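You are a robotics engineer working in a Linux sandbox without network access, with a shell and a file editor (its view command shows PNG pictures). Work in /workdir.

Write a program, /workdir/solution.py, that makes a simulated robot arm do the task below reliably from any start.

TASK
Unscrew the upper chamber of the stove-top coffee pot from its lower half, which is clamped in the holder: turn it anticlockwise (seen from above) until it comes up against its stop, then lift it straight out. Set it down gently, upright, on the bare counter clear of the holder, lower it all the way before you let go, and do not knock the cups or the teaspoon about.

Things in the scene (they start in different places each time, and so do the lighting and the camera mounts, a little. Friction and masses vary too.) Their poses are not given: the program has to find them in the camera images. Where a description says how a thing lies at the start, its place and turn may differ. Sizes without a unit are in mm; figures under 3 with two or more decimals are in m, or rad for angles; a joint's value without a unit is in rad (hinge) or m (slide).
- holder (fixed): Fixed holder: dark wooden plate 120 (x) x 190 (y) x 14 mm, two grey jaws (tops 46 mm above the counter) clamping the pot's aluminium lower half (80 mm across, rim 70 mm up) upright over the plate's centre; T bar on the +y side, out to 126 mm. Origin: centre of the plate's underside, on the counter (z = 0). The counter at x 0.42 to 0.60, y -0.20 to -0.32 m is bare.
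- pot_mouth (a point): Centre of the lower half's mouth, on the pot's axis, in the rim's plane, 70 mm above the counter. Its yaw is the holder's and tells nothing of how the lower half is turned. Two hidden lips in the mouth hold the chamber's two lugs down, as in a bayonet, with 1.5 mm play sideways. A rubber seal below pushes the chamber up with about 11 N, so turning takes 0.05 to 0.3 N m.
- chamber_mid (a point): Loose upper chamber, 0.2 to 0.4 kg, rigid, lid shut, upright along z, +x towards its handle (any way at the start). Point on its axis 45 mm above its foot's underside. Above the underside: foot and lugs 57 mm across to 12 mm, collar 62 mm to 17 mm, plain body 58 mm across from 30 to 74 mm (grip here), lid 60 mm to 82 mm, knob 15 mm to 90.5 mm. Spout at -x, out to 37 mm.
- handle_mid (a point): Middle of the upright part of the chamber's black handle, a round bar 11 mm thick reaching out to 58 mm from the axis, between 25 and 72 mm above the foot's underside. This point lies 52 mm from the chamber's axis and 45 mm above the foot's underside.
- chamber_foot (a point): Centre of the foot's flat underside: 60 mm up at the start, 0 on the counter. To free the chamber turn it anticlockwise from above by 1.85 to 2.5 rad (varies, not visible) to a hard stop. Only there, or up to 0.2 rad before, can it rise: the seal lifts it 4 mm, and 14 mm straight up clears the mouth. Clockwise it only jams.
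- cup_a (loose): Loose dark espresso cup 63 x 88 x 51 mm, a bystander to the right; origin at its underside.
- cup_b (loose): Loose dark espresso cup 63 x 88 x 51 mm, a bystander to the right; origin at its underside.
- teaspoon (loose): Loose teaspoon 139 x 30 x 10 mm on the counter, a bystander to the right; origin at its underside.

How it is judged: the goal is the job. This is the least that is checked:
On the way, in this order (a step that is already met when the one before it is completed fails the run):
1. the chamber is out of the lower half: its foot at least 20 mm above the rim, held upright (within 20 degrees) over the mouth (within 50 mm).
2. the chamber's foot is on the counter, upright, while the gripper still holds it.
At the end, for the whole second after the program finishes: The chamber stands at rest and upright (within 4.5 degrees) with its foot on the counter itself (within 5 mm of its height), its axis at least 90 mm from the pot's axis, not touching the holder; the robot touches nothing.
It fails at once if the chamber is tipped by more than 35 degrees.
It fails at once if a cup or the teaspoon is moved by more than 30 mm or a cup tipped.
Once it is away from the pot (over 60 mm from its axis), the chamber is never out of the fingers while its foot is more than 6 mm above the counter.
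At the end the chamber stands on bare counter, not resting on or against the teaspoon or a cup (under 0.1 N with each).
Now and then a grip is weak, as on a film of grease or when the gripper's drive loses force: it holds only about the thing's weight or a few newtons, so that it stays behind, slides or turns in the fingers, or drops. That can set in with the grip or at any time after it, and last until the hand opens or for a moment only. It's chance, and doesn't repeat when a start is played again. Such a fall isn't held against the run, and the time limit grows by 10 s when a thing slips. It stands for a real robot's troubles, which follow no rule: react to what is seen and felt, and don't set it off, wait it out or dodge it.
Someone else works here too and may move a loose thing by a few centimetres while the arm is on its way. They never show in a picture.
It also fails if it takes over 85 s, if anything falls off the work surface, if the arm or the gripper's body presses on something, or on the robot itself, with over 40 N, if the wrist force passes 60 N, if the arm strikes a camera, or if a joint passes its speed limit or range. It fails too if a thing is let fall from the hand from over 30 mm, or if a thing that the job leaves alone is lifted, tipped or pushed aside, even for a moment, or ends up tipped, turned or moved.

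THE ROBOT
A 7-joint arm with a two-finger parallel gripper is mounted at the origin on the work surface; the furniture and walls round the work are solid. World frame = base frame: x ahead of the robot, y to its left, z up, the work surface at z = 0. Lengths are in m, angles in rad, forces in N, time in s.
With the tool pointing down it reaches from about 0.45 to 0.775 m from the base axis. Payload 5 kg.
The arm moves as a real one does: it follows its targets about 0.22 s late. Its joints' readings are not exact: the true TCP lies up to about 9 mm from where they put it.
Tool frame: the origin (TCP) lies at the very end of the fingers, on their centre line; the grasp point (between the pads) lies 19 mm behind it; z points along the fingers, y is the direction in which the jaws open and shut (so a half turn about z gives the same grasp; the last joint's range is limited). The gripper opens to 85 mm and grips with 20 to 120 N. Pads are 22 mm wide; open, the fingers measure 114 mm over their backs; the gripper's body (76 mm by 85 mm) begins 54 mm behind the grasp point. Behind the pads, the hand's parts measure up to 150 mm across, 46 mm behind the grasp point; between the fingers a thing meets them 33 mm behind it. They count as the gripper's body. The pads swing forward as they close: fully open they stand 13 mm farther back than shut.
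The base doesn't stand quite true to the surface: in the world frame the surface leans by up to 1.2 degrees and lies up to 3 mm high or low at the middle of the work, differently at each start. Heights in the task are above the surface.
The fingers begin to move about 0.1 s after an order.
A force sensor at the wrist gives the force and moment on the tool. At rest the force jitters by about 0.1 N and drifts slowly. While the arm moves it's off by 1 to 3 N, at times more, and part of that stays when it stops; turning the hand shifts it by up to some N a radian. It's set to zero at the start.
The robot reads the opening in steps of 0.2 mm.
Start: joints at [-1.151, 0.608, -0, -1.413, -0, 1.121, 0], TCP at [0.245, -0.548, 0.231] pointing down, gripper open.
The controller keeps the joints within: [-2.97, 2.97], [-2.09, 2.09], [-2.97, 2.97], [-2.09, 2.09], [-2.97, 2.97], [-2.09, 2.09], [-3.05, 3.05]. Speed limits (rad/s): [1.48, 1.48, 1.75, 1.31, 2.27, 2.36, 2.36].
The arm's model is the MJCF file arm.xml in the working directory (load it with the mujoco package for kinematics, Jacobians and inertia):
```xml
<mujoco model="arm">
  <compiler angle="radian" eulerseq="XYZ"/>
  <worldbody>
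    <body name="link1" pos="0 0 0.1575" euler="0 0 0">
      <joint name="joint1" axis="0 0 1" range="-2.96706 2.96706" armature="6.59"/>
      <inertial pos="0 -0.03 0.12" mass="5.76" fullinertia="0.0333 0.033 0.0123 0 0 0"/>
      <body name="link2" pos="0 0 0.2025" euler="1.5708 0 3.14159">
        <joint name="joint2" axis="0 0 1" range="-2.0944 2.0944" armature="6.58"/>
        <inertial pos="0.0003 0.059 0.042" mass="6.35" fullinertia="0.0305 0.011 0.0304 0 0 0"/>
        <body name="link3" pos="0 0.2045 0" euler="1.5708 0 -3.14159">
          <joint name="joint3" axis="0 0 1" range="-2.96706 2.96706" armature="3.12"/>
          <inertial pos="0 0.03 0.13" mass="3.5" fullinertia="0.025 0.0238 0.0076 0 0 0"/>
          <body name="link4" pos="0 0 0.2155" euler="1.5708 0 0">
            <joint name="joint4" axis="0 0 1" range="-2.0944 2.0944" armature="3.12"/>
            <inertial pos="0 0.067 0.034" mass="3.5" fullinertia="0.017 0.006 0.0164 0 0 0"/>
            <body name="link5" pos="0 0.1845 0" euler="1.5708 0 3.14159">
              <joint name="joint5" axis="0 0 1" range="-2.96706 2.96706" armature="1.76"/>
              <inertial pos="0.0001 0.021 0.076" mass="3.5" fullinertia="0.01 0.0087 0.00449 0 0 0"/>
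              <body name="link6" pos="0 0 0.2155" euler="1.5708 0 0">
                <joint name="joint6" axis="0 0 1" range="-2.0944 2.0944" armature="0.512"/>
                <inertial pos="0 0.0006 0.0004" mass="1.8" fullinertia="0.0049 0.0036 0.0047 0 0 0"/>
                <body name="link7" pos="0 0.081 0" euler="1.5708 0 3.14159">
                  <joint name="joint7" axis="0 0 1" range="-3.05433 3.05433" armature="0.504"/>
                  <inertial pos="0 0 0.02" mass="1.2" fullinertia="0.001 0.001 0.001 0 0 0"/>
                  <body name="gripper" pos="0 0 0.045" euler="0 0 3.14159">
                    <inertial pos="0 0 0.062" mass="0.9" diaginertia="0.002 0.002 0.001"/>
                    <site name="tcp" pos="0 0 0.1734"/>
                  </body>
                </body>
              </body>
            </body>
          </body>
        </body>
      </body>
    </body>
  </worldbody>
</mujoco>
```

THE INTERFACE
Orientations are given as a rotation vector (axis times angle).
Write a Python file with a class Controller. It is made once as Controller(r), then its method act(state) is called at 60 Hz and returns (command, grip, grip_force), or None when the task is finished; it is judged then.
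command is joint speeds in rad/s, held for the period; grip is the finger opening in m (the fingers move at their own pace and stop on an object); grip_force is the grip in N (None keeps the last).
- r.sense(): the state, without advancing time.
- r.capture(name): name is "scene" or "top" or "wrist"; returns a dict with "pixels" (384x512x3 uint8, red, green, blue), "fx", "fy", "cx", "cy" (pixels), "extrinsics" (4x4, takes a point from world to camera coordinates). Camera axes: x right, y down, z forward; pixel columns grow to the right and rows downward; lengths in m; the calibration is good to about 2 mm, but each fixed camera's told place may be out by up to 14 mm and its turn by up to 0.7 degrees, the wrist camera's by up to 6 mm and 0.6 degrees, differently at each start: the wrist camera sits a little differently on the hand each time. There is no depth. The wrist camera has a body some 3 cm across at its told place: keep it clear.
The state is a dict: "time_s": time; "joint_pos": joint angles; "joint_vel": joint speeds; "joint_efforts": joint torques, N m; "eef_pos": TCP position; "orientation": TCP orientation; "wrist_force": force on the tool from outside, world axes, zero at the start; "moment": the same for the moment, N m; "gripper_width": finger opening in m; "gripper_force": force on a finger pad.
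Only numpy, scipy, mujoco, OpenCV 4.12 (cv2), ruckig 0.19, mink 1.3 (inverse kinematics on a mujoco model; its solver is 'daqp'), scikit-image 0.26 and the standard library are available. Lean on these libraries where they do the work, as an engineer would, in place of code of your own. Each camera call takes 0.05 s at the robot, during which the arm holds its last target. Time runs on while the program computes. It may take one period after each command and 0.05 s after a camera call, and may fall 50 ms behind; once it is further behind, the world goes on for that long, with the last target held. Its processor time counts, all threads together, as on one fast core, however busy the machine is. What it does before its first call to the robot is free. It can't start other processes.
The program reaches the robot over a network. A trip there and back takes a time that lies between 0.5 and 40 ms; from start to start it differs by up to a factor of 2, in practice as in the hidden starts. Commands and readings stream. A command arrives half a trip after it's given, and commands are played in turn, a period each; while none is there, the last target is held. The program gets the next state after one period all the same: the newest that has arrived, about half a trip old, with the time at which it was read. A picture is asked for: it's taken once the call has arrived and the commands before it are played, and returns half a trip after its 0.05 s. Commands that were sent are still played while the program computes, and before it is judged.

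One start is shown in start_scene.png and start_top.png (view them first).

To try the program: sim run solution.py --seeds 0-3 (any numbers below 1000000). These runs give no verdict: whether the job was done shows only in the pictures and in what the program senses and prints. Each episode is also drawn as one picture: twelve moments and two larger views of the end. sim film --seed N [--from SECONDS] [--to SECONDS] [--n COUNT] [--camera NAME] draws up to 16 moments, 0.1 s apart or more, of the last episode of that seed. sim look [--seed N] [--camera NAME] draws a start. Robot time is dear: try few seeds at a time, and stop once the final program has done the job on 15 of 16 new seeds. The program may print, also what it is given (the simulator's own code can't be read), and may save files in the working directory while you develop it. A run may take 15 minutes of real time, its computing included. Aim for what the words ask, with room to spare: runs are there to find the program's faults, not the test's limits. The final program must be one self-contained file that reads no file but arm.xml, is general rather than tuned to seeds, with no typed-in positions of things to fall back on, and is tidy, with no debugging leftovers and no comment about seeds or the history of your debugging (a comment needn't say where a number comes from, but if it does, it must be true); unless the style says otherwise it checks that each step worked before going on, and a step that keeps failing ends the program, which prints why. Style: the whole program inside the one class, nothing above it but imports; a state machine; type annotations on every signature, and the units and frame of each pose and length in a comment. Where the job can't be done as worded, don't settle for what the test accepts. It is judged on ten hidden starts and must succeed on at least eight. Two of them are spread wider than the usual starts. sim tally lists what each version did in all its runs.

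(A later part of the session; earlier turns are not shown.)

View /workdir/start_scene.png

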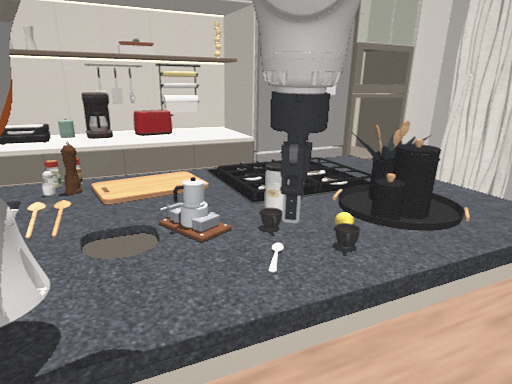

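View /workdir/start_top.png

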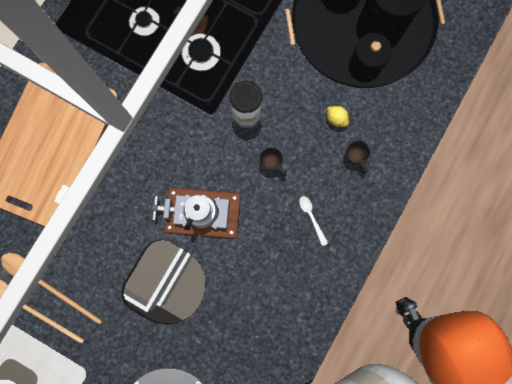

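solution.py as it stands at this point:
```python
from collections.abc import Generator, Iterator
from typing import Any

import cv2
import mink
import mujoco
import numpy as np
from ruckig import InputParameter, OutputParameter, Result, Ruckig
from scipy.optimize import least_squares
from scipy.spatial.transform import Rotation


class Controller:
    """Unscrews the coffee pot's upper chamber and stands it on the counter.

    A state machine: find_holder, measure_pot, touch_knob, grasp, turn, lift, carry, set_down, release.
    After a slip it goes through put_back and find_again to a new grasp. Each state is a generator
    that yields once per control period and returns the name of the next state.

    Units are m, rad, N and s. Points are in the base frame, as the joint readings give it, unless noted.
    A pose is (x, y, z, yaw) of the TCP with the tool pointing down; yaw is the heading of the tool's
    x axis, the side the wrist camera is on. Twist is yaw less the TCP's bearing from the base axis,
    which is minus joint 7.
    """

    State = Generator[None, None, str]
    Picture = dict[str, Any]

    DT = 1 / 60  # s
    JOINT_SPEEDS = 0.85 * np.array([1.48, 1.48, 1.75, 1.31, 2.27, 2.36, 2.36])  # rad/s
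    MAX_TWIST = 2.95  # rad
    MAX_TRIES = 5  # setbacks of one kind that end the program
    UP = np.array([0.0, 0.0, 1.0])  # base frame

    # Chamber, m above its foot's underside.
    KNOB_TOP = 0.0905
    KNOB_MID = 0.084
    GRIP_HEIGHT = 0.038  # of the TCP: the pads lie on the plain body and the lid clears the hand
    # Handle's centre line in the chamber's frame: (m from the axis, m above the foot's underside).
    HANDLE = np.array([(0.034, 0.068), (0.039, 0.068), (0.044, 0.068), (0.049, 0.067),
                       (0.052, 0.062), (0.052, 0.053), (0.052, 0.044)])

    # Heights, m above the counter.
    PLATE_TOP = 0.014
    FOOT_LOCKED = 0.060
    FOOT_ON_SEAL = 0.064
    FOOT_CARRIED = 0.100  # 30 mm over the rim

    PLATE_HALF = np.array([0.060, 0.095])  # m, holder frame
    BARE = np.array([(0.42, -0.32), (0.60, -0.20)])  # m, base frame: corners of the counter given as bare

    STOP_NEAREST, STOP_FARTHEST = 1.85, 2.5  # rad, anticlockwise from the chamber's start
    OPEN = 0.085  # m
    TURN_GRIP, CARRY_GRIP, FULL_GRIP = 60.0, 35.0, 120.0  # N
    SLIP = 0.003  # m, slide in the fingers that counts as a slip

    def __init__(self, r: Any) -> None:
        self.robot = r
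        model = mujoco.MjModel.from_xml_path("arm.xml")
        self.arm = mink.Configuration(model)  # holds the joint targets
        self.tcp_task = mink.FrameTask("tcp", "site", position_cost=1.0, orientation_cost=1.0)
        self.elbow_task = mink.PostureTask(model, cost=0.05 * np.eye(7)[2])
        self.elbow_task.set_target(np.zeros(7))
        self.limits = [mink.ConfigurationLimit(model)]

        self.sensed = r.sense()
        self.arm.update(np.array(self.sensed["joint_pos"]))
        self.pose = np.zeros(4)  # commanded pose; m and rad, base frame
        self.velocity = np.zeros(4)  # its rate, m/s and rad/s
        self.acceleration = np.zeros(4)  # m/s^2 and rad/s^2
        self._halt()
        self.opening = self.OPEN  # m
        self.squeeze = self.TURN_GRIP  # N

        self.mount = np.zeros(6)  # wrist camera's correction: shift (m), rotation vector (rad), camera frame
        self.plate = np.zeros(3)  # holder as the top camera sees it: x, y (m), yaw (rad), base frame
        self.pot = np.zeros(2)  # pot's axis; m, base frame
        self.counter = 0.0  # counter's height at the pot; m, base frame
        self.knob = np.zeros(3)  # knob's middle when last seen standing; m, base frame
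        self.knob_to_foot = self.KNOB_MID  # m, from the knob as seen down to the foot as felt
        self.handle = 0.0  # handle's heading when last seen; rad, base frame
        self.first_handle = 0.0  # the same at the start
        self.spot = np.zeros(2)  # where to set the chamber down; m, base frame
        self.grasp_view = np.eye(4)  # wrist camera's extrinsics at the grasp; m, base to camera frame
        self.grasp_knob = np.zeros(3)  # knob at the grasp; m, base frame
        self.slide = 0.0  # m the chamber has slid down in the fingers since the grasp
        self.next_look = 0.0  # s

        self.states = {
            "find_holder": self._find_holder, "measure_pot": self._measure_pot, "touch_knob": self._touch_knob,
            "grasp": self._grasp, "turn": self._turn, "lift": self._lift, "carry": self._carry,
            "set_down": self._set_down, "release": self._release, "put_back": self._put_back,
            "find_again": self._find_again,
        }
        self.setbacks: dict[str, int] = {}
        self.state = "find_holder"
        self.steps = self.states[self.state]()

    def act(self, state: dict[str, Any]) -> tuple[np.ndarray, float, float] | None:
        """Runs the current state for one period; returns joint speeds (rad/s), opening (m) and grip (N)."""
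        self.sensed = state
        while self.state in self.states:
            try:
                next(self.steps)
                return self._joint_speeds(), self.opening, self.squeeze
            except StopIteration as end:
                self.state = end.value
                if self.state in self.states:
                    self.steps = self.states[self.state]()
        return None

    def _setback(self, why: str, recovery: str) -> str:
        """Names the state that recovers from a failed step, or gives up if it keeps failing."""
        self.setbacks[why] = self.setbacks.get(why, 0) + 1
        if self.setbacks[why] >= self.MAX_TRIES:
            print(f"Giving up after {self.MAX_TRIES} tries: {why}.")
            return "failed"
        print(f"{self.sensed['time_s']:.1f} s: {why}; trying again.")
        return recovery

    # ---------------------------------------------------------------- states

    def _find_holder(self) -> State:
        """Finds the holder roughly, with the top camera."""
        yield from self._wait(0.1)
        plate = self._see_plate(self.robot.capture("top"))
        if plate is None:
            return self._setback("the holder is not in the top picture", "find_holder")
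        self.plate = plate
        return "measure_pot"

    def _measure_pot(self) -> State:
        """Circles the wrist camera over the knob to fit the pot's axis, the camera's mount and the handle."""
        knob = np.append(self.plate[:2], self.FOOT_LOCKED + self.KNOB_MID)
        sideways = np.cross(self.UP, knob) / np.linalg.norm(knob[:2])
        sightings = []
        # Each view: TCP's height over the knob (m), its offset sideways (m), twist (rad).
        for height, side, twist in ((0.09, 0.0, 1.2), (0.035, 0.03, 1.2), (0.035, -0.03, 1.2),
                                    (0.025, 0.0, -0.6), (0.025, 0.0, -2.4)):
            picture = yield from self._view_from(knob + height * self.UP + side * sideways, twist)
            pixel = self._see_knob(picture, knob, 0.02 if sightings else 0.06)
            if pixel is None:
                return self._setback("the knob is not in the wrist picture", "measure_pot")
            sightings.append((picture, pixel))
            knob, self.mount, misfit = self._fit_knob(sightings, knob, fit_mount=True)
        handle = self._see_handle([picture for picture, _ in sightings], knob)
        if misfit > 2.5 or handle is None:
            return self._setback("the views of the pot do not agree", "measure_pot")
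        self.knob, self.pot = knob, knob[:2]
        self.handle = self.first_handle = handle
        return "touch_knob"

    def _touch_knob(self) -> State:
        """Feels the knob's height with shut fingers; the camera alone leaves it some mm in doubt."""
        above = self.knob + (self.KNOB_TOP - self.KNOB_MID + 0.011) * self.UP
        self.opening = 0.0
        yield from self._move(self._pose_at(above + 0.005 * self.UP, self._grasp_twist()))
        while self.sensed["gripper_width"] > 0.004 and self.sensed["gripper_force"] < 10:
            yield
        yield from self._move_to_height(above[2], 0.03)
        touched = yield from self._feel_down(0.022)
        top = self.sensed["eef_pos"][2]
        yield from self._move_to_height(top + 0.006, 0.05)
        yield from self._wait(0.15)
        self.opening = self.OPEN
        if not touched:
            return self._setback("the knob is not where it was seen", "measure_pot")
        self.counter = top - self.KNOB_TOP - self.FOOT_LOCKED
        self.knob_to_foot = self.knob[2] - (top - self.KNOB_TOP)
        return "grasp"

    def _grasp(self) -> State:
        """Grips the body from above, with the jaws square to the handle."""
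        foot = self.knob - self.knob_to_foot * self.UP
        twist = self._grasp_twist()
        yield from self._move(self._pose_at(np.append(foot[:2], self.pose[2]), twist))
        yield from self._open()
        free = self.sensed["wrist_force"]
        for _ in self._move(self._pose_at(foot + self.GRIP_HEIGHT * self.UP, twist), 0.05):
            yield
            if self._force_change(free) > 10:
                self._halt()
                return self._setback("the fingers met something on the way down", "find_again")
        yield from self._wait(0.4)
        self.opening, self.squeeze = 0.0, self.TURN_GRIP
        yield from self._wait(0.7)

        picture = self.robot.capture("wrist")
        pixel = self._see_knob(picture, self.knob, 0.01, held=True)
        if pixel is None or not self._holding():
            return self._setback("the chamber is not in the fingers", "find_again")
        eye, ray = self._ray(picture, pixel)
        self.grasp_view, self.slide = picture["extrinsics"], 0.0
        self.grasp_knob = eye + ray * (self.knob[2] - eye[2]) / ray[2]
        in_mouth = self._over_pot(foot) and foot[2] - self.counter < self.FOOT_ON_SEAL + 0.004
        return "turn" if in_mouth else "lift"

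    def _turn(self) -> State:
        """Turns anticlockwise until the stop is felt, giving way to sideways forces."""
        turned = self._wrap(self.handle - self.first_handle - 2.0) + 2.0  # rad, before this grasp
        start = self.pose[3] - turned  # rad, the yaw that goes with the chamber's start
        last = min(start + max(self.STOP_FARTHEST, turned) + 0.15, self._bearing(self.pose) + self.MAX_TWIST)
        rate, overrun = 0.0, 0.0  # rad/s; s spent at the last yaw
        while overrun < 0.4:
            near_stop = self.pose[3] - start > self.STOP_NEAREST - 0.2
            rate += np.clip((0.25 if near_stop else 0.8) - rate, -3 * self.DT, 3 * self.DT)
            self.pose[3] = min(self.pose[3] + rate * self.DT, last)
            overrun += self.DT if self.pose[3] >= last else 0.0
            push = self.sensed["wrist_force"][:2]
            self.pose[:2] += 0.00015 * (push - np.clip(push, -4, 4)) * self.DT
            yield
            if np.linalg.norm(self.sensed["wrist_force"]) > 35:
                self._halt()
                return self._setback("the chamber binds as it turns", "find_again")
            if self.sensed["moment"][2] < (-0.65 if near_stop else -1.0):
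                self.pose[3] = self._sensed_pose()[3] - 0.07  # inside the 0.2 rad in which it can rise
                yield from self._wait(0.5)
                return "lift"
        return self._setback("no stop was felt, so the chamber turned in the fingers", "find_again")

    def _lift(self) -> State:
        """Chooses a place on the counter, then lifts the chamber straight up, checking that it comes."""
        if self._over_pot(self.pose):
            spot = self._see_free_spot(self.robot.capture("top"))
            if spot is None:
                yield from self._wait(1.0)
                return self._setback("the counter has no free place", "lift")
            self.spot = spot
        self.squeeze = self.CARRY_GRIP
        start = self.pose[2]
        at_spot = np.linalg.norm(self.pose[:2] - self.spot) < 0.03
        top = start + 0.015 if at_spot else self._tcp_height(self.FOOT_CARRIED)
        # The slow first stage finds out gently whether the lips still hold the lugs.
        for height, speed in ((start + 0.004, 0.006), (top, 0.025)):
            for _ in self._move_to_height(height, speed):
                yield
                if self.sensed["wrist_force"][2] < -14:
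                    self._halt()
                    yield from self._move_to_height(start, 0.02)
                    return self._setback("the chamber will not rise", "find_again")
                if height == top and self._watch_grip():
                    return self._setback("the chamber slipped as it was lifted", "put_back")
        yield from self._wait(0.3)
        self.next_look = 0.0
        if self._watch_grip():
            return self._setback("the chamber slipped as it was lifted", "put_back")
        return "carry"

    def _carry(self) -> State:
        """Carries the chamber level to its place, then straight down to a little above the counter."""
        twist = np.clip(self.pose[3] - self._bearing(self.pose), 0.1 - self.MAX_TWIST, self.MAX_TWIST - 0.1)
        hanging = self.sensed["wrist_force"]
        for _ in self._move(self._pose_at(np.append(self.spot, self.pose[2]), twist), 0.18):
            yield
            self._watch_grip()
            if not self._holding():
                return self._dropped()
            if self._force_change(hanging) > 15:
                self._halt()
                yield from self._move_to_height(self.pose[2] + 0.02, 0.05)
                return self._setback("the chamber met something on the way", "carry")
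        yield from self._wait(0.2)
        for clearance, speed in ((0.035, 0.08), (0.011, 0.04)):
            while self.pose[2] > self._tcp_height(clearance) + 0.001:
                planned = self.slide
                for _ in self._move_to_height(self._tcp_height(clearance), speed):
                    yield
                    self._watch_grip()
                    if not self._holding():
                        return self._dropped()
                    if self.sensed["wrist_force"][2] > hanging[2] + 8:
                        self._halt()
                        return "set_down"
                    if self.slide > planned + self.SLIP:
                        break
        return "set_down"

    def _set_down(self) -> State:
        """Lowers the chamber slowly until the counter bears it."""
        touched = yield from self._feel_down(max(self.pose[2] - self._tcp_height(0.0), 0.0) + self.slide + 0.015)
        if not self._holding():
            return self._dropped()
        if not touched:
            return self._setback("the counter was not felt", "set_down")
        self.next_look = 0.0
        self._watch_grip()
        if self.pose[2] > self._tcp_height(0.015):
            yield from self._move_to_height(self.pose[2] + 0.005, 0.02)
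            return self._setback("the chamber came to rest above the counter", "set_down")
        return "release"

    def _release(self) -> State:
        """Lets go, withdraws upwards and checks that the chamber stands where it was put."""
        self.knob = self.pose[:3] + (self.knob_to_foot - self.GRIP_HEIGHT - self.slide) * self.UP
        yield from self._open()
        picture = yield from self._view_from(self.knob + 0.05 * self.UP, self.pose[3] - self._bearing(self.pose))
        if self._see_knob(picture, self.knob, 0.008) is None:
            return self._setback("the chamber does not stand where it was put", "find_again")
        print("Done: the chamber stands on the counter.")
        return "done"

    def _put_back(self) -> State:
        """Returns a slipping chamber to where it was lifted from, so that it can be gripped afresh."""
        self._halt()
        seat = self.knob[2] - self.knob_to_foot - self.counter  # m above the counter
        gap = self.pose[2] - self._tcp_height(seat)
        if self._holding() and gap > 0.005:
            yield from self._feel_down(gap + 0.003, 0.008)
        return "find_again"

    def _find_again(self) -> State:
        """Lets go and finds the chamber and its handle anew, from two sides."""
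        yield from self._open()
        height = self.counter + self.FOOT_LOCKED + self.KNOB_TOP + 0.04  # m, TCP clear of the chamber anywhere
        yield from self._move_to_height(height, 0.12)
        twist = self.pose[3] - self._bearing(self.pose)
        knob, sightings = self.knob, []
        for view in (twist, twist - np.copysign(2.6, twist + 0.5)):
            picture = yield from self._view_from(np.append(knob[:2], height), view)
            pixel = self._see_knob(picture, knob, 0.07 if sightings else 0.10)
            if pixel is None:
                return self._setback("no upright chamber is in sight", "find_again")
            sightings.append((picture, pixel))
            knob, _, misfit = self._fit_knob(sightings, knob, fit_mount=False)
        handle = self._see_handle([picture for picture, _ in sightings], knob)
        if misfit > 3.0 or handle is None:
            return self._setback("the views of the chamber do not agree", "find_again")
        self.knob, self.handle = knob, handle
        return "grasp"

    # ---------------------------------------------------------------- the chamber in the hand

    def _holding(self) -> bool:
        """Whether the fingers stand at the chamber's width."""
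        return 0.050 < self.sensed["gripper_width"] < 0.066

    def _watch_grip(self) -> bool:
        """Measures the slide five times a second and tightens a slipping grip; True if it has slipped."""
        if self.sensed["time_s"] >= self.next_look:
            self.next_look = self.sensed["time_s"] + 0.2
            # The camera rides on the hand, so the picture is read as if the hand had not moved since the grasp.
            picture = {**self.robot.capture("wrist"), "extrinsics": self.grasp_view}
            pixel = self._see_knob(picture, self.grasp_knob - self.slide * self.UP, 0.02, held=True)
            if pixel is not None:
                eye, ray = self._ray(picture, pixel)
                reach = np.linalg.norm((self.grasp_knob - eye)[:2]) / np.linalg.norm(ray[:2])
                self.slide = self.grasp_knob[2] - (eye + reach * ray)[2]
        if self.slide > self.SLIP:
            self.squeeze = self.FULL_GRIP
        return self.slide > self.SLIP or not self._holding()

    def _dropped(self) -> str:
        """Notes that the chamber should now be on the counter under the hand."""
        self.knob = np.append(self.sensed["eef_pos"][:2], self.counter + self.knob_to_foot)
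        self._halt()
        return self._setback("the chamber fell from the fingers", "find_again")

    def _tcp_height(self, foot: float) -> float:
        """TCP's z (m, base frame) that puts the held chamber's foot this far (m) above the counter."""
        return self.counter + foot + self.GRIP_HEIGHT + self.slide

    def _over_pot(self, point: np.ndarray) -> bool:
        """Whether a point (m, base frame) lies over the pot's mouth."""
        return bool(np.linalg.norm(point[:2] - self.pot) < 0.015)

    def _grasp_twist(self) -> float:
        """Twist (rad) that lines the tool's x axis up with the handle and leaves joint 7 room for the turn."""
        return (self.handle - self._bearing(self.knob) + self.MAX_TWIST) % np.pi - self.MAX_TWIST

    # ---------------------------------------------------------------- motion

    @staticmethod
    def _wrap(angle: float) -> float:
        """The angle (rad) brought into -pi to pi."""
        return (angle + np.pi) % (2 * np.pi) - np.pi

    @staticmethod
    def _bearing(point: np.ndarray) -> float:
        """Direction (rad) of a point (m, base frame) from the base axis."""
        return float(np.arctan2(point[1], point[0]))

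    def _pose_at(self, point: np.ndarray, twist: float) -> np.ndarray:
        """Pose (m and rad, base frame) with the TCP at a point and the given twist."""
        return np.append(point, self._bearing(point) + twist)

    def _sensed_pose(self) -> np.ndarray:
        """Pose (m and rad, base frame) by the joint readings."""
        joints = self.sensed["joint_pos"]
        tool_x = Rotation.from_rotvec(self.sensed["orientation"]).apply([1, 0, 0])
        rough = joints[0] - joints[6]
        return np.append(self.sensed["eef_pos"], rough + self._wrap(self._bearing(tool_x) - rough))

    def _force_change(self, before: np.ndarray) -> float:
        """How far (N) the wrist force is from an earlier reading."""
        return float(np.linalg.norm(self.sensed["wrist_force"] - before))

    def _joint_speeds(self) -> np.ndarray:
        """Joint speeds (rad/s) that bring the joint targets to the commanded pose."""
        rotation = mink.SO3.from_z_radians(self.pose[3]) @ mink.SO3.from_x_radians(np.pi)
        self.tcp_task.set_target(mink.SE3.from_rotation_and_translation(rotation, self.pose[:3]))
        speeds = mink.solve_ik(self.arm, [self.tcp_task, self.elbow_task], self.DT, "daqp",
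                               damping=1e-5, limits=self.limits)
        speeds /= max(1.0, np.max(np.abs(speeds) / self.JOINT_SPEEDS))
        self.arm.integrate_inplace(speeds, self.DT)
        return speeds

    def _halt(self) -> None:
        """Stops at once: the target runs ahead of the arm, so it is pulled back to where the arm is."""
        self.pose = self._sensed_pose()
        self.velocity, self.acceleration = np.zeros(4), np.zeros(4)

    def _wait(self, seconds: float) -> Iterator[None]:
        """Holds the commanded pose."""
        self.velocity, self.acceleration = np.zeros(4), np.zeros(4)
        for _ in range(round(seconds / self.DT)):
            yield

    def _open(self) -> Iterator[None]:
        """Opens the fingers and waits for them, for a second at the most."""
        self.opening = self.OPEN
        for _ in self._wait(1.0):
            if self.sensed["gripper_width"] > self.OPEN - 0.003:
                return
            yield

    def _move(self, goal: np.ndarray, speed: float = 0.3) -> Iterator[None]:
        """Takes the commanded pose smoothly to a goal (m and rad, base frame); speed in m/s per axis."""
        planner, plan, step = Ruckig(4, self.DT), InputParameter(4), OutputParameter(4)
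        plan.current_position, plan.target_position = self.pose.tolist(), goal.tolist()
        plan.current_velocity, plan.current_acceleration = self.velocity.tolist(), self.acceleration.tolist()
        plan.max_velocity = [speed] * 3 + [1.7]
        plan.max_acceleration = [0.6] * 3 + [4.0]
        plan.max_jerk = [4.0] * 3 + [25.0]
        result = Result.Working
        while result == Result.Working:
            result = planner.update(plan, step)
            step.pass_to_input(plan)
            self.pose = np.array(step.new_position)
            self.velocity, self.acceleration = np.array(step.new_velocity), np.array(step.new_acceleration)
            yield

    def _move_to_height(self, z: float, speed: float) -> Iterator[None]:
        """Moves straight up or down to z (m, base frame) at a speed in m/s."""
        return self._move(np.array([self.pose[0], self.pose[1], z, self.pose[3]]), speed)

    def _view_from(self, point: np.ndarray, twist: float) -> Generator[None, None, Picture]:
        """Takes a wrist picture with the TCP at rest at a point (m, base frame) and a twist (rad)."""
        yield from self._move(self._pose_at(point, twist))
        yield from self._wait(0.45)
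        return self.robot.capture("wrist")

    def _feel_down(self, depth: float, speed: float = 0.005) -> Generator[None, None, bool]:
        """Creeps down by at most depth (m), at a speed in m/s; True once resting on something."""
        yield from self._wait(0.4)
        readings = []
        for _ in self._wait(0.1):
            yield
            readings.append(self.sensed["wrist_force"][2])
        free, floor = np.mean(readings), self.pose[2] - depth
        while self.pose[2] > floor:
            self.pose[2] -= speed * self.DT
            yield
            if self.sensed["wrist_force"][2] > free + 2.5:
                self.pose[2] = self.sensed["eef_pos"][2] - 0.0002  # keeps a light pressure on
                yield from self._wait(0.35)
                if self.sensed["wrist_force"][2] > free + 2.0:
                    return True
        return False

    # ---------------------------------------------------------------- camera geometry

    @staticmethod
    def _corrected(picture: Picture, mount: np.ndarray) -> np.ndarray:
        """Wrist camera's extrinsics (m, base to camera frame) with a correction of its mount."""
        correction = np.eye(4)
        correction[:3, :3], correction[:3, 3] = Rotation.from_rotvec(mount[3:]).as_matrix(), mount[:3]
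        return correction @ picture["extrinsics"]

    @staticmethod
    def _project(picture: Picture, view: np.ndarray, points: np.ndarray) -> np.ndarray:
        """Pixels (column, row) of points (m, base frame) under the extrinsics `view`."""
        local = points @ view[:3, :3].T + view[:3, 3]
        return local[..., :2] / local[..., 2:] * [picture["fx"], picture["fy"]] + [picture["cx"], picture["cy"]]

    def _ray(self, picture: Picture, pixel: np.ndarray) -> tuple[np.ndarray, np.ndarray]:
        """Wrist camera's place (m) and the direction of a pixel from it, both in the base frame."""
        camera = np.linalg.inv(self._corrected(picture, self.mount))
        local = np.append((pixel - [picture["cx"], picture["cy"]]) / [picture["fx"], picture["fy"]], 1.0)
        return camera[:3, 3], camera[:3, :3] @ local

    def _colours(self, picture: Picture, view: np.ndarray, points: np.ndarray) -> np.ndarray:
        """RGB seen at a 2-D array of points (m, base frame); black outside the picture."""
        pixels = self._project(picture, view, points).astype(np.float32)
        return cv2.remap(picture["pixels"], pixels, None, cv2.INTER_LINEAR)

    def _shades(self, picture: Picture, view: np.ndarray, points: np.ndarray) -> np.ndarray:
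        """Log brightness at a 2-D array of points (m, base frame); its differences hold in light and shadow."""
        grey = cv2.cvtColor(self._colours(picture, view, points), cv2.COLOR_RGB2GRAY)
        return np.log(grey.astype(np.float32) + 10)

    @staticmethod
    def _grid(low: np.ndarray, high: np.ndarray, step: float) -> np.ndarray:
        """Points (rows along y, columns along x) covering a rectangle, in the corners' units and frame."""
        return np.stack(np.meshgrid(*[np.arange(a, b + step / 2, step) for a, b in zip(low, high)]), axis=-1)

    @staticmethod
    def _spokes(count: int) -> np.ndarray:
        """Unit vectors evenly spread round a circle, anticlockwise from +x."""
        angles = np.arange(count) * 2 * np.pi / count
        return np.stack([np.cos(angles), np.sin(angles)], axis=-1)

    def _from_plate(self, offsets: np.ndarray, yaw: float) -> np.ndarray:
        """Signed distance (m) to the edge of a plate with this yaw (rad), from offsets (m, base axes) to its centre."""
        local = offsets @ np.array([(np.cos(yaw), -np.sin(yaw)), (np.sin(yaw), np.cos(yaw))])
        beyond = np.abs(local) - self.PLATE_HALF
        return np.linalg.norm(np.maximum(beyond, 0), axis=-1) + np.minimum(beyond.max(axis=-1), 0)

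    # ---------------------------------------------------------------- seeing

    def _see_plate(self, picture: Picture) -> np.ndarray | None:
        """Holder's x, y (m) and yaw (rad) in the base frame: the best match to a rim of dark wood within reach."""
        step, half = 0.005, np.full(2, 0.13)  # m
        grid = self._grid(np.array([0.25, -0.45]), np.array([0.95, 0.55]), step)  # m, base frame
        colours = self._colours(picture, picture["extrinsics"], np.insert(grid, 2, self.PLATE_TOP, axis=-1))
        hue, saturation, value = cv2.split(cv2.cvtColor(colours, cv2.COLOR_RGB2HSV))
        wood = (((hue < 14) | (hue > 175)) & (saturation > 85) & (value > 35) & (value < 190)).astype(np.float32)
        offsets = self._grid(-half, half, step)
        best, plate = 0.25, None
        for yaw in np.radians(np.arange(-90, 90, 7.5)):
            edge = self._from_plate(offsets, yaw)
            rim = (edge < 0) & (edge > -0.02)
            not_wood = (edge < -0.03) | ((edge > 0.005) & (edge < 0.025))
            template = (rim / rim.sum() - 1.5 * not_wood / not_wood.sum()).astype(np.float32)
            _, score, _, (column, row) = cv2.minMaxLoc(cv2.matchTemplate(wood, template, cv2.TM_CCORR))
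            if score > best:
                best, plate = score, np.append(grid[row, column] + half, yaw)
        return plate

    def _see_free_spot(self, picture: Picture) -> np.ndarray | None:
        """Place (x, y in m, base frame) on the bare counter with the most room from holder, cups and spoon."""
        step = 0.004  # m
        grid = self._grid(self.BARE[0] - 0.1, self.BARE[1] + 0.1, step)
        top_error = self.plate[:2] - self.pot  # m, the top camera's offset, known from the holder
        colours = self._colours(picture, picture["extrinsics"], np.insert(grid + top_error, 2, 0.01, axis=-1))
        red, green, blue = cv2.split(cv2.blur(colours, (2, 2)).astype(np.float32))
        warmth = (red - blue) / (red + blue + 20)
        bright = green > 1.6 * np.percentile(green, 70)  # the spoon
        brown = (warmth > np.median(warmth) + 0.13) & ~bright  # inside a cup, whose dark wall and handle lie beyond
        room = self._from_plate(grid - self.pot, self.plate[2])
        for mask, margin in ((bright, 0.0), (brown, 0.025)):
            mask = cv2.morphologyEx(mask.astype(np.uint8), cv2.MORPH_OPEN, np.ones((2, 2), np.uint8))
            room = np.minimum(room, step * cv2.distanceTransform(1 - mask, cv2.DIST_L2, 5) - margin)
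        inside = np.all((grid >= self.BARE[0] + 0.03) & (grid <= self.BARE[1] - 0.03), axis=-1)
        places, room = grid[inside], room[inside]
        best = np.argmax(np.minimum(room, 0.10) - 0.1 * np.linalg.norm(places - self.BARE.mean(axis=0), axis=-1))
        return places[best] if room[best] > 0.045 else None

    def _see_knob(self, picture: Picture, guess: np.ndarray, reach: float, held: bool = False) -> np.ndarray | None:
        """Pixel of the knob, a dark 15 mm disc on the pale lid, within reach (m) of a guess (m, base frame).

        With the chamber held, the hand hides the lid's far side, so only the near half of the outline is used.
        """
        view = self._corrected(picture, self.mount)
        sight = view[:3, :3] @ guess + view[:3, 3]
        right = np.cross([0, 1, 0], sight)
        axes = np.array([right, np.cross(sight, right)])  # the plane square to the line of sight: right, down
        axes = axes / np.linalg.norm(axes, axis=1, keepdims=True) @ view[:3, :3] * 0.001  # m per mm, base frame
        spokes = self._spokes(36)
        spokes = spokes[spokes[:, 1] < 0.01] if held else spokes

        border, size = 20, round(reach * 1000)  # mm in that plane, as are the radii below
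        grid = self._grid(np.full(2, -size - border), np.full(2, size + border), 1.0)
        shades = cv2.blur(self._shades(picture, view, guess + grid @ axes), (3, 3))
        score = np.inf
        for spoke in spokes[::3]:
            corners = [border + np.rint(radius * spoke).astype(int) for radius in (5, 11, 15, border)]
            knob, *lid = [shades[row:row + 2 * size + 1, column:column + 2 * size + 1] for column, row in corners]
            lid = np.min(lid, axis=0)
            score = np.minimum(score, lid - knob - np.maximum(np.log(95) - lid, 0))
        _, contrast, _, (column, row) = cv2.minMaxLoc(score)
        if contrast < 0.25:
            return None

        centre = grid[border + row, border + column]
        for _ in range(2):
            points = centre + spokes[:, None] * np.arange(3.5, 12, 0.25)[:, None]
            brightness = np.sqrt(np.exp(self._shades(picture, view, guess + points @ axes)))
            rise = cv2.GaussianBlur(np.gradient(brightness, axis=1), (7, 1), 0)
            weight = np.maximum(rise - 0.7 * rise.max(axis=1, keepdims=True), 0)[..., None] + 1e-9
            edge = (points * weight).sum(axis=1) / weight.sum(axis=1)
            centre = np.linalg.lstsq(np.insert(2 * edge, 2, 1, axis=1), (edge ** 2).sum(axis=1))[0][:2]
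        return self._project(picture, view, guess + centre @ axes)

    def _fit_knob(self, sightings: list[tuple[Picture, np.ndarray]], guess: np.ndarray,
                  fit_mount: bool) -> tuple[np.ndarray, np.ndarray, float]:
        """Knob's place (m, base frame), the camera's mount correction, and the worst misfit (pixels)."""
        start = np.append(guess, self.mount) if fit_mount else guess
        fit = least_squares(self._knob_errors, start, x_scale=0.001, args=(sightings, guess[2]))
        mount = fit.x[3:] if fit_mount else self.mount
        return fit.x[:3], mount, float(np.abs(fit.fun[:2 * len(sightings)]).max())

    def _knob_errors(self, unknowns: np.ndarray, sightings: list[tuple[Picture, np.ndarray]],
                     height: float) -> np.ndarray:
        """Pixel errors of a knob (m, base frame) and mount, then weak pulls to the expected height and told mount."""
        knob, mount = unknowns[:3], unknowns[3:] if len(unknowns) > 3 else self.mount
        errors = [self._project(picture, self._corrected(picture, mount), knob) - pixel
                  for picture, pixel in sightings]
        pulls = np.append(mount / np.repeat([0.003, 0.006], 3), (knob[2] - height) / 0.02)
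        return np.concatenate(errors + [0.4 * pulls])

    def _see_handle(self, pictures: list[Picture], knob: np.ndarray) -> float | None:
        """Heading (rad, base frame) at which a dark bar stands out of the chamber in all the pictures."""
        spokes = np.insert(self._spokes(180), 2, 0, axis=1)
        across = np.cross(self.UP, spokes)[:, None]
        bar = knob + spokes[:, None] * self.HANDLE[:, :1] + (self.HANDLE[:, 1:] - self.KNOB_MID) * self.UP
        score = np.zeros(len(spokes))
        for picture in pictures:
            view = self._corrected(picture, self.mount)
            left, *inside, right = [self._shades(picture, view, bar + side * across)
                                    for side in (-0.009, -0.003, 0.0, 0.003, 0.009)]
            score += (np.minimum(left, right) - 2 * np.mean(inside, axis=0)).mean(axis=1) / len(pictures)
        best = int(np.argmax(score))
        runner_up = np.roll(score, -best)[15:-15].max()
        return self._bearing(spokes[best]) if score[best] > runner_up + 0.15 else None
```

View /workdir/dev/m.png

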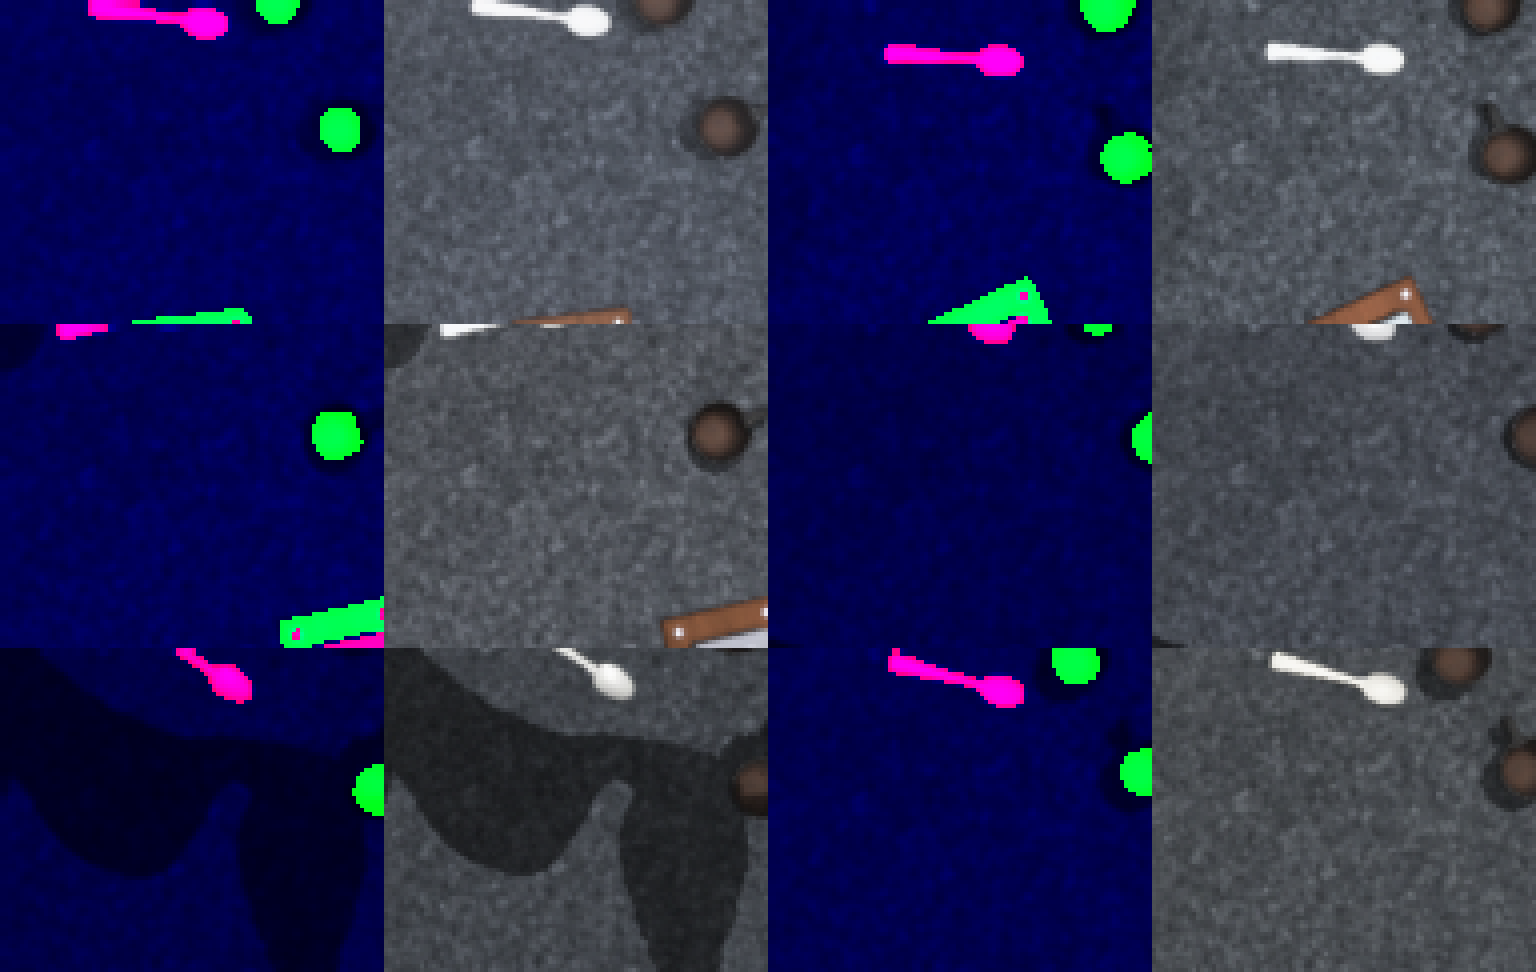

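```bash
cd /workdir; python - <<'E'
s=open('solution.py').read()
def rep(a,b):
    global s
    assert s.count(a)==1,a
    s=s.replace(a,b)
rep('''        shades = cv2.blur(self._shades(picture, view, guess + grid @ axes), (3, 3))
        score = np.inf
        for spoke in spokes[::3]:
            corners = [border + np.rint(radius * spoke).astype(int) for radius in (5, 11, 15, border)]
            knob, *lid = [shades[row:row + 2 * size + 1, column:column + 2 * size + 1] for column, row in corners]
            lid = np.min(lid, axis=0)
            score = np.minimum(score, lid - knob - np.maximum(np.log(95) - lid, 0))
''','''        red, green, blue = cv2.split(cv2.blur(self._colours(picture, view, guess + grid @ axes), (3, 3)))
        shade = np.log(green + np.float32(10))
        # The lid is pale and grey; wood, counter and floor are marked down for being warm or dim.
        warmth = np.log(red + np.float32(10)) - np.log(blue + np.float32(10))
        lid = shade - np.maximum(np.log(95) - shade, 0) - 3 * np.maximum(warmth - 0.1, 0)
        score = np.inf
        for spoke in spokes[::3]:
            corners = [border + np.rint(radius * spoke).astype(int) for radius in (5, 11, 15, border)]
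            inner, *outer = [np.s_[row:row + 2 * size + 1, column:column + 2 * size + 1] for column, row in corners]
            score = np.minimum(score, np.min([lid[ring] for ring in outer], axis=0) - shade[inner])
''')
rep('''        bright = green > 1.6 * np.percentile(green, 70)  # the spoon
''','''        around = cv2.medianBlur(colours, 21)[..., 1]
        bright = (green > 1.6 * around) & (green > 1.25 * np.percentile(green, 80))  # the spoon, in light or shadow
''')
rep('''        sightings = []
        # Each view''','''        sightings = []
        shift = 0.4 * min(sum(self.setbacks.values()), 4)  # rad: a new try gets new views
        # Each view''')
rep("side * sideways, twist)","side * sideways, twist + shift)")
open('solution.py','w').write(s)
E
python dev/b.py | grep -v slide | cut -c1-60 | awk '/\(/{printf "%s ", $0 ~ /\(/ ? substr($0,index($0,"("),index($0,")")-index($0,"(")+1) : ""} /spot|pkl/{print}'
cat > dev/wrap.py <<'E'

import pickle, time
class Tap:
    def __init__(s,r,c): s.r=r; s.c=c
    def sense(s): return s.r.sense()
    def capture(s,n):
        p=s.r.capture(n); s.c.pics.append((n,p,dict(s.c.sensed),s.c.state)); return p
class Controller(Base):
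    def __init__(s,r):
        s.pics=[]; s.log=[]; s.last=None; s.peak=np.zeros(3); s.t0=0; s.fired=False
        Base.__init__(s,Tap(r,s)); s.raw=r
        np.set_printoptions(precision=4,suppress=True,linewidth=200)
    def act(s,st):
        out=Base.act(s,st)
        s.peak=np.maximum(s.peak,[np.linalg.norm(st['wrist_force']),abs(st['moment'][2]),s.slide*1e3])
        s.log.append((dict(st),s.pose.copy(),s.state,s.slide))
        if s.state!=s.last:
            x=''
            if s.last=='measure_pot' or s.last=='find_again': x=f'knob {s.knob} handle {s.handle:.2f} first {s.first_handle:.2f} tw {s._grasp_twist():.2f}'
            if s.last=='touch_knob': x=f'counter {s.counter:.4f} k2f {s.knob_to_foot:.4f}'
            if s.last=='grasp': s.y0=s.pose[3]; x=f"off {(s.grasp_knob-s.knob)*1e3} w {st['gripper_width']:.4f}"
            if s.last=='turn': x=f'turned {s.pose[3]-s.y0:.2f}'
            if s.last=='lift': x=f"spot {s.spot} Fz {st['wrist_force'][2]:.1f}"
            if s.last=='set_down': x=f"foot {(s.pose[2]-s._tcp_height(0))*1e3:.1f} Fz {st['wrist_force'][2]:.1f} w {st['gripper_width']:.4f}"
            if s.last: print(f"[{st['time_s']:5.1f}] {s.last:11} F {s.peak[0]:4.1f} M {s.peak[1]:.2f} slide {s.peak[2]:.1f} {x}")
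            s.last=s.state; s.peak=np.zeros(3); s.t0=st['time_s']
        if out is None:
            for n in ('scene','top'): s.robot.capture(n)
            tag=f"{s.plate[0]*1e3:.0f}_{s.pot[1]*1e4:.0f}"; print('tag',tag)
            pickle.dump((s.pics,s.log),open(f'dev/run_{tag}.pkl','wb')); return None
        return s.inject(st,out)
    def inject(s,st,out): return out
E
cat > dev/mk.sh <<'E'
cd /workdir; sed 's/^class Controller/class Base/' solution.py > dev/dbg.py; cat dev/wrap.py $1 >> dev/dbg.py
E
sh dev/mk.sh; sim run dev/dbg.py --seeds 7-10
```

```text
dev/exp_505.pkl
(1.07, -0.07) (1.13, -0.01) (1.09, 0.01) (1.45, 0.51) (1.32, -0.04) (1.49, -0.18) spot [ 0.508 -0.26 ] 0.11493799835443497
(1.67, -0.02) dev/exp_545.pkl
(0.86, 0.0) (1.02, 0.06) (0.98, -0.01) (1.0, 0.01) (1.01, -0.02) (0.99, 0.0) spot [ 0.508 -0.248] 0.10123877972364426
(1.11, -0.02) dev/exp_665.pkl
(1.14, 0.1) (1.27, 0.64) (1.28, -0.05) (1.25, -0.01) (1.26, 0.0) (1.21, -0.01) spot [ 0.508 -0.26 ] 0.11087598651647568
(1.51, -0.04) dev/survey_1799214358_562.pkl
(1.09, -0.04) (1.09, 0.0) (1.11, -0.01) (1.11, 0.09) (1.08, -0.03) (1.08, -0.04) spot [ 0.508 -0.26 ] 0.1463007926940918
dev/survey_1799214359_628.pkl
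(1.15, 0.06) (1.39, 0.05) (0.76, 0.15) (1.25, -0.05) (1.16, -0.03) (0.81, -0.11) spot [ 0.508 -0.26 ] 0.11423878371715546
dev/survey_1799214360_446.pkl
(0.44, -0.04) (0.54, -0.02) (0.68, -0.04) (1.24, -0.02) (0.87, -0.01) (1.02, -0.02) spot [ 0.508 -0.26 ] 0.10866358876228333
seed 7: ran (43.49 s)
  peaks (forces smoothed over 0.04 s; joint_speed as a share of its limit): {'wrist_N': 14.69, 'joint_speed': 0.73}
  printed:
    [  0.1] find_holder F  0.1 M 0.01 slide 0.0 
    [ 10.3] measure_pot F  5.5 M 0.02 slide 0.0 knob [0.5965 0.0863 0.1563] handle -1.43 first -1.43 tw -1.57
    [ 15.6] touch_knob  F  8.4 M 0.02 slide 0.0 counter 0.0124 k2f 0.0840
    [ 18.8] grasp       F 11.5 M 0.04 slide 0.0 off [0.1051 0.0109 0.    ] w 0.0572
    [ 25.6] turn        F  5.3 M 0.80 slide 0.0 turned 2.57
    [ 29.1] lift        F  3.1 M 0.04 slide 0.0 spot [ 0.508 -0.26 ] Fz -1.9
    [ 35.7] carry       F  4.0 M 0.02 slide 0.0 
    [ 40.2] set_down    F 17.3 M 0.02 slide 0.0 foot -5.9 Fz 8.1 w 0.0572
    Done: the chamber stands on the counter.
    [ 42.0] release     F  7.6 M 0.02 slide 0.0 
    tag 595_863
seed 8: ran (40.25 s)
  peaks (forces smoothed over 0.04 s; joint_speed as a share of its limit): {'wrist_N': 13.21, 'joint_speed': 0.73}
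  printed:
    [  0.1] find_holder F  0.2 M 0.01 slide 0.0 
    [ 10.2] measure_pot F  4.5 M 0.02 slide 0.0 knob [0.564  0.0314 0.1486] handle -2.23 first -2.23 tw -2.29
    [ 15.0] touch_knob  F  8.8 M 0.03 slide 0.0 counter 0.0048 k2f 0.0838
    [ 18.2] grasp       F  9.6 M 0.02 slide 0.0 off [-0.2042  0.0515  0.    ] w 0.0572
    [ 23.5] turn        F 10.4 M 1.80 slide 0.0 turned 2.21
    [ 27.3] lift        F  8.9 M 0.06 slide 0.1 spot [ 0.504 -0.248] Fz -2.1
    [ 33.9] carry       F  4.2 M 0.02 slide 0.1 
    [ 36.9] set_down    F 15.0 M 0.05 slide 0.0 foot 1.3 Fz 7.1 w 0.0572
    Done: the chamber stands on the counter.
    [ 38.7] release     F  6.5 M 0.03 slide 0.0 
    tag 560_314
seed 9: ran (40.06 s)
  peaks (forces smoothed over 0.04 s; joint_speed as a share of its limit): {'wrist_N': 11.63, 'joint_speed': 0.73}
  printed:
    [  0.1] find_holder F  0.2 M 0.01 slide 0.0 
    [ 10.0] measure_pot F  4.2 M 0.02 slide 0.0 knob [ 0.6187 -0.005   0.1472] handle -0.70 first -0.70 tw -0.69
    [ 15.8] touch_knob  F  7.2 M 0.02 slide 0.0 counter 0.0030 k2f 0.0842
    [ 19.1] grasp       F  8.1 M 0.02 slide 0.0 off [-0.2725  0.1103  0.    ] w 0.0572
    [ 24.7] turn        F 12.4 M 1.82 slide 0.0 turned 2.30
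    [ 28.3] lift        F  7.5 M 0.06 slide 0.1 spot [ 0.508 -0.26 ] Fz -4.0
    [ 34.2] carry       F  5.2 M 0.02 slide 0.1 
    [ 36.8] set_down    F 12.0 M 0.08 slide 0.1 foot 3.4 Fz 6.2 w 0.0572
    Done: the chamber stands on the counter.
    [ 38.5] release     F  6.5 M 0.06 slide 0.1 
    tag 630_-50
seed 10: ran (39.51 s, 0.07 s of it while the program computed)
  peaks (forces smoothed over 0.04 s; joint_speed as a share of its limit): {'wrist_N': 13.97, 'joint_speed': 0.73}
  printed:
    [  0.1] find_holder F  0.2 M 0.00 slide 0.0 
    [ 10.1] measure_pot F  4.0 M 0.02 slide 0.0 knob [0.5622 0.0303 0.1494] handle -1.40 first -1.40 tw -1.45
    [ 14.8] touch_knob  F  8.0 M 0.02 slide 0.0 counter 0.0091 k2f 0.0804
    [ 18.0] grasp       F  8.5 M 0.04 slide 0.0 off [-0.3946 -0.2064  0.    ] w 0.0572
    [ 23.1] turn        F 13.6 M 1.77 slide 0.0 turned 2.17
    [ 26.6] lift        F  8.3 M 0.10 slide 0.1 spot [ 0.508 -0.26 ] Fz -3.1
    [ 32.7] carry       F  5.5 M 0.02 slide 0.1 
    [ 36.2] set_down    F 14.3 M 0.02 slide 0.1 foot -1.1 Fz 7.1 w 0.0572
    Done: the chamber stands on the counter.
    [ 37.9] release     F  6.5 M 0.02 slide 0.1 
    tag 560_303
seed 7 drawn, picture: /workdir/pics/film_11_7.png
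seed 8 drawn, picture: /workdir/pics/film_11_8.png
seed 9 drawn, picture: /workdir/pics/film_11_9.png
seed 10 drawn, picture: /workdir/pics/film_11_10.png
4 run
```

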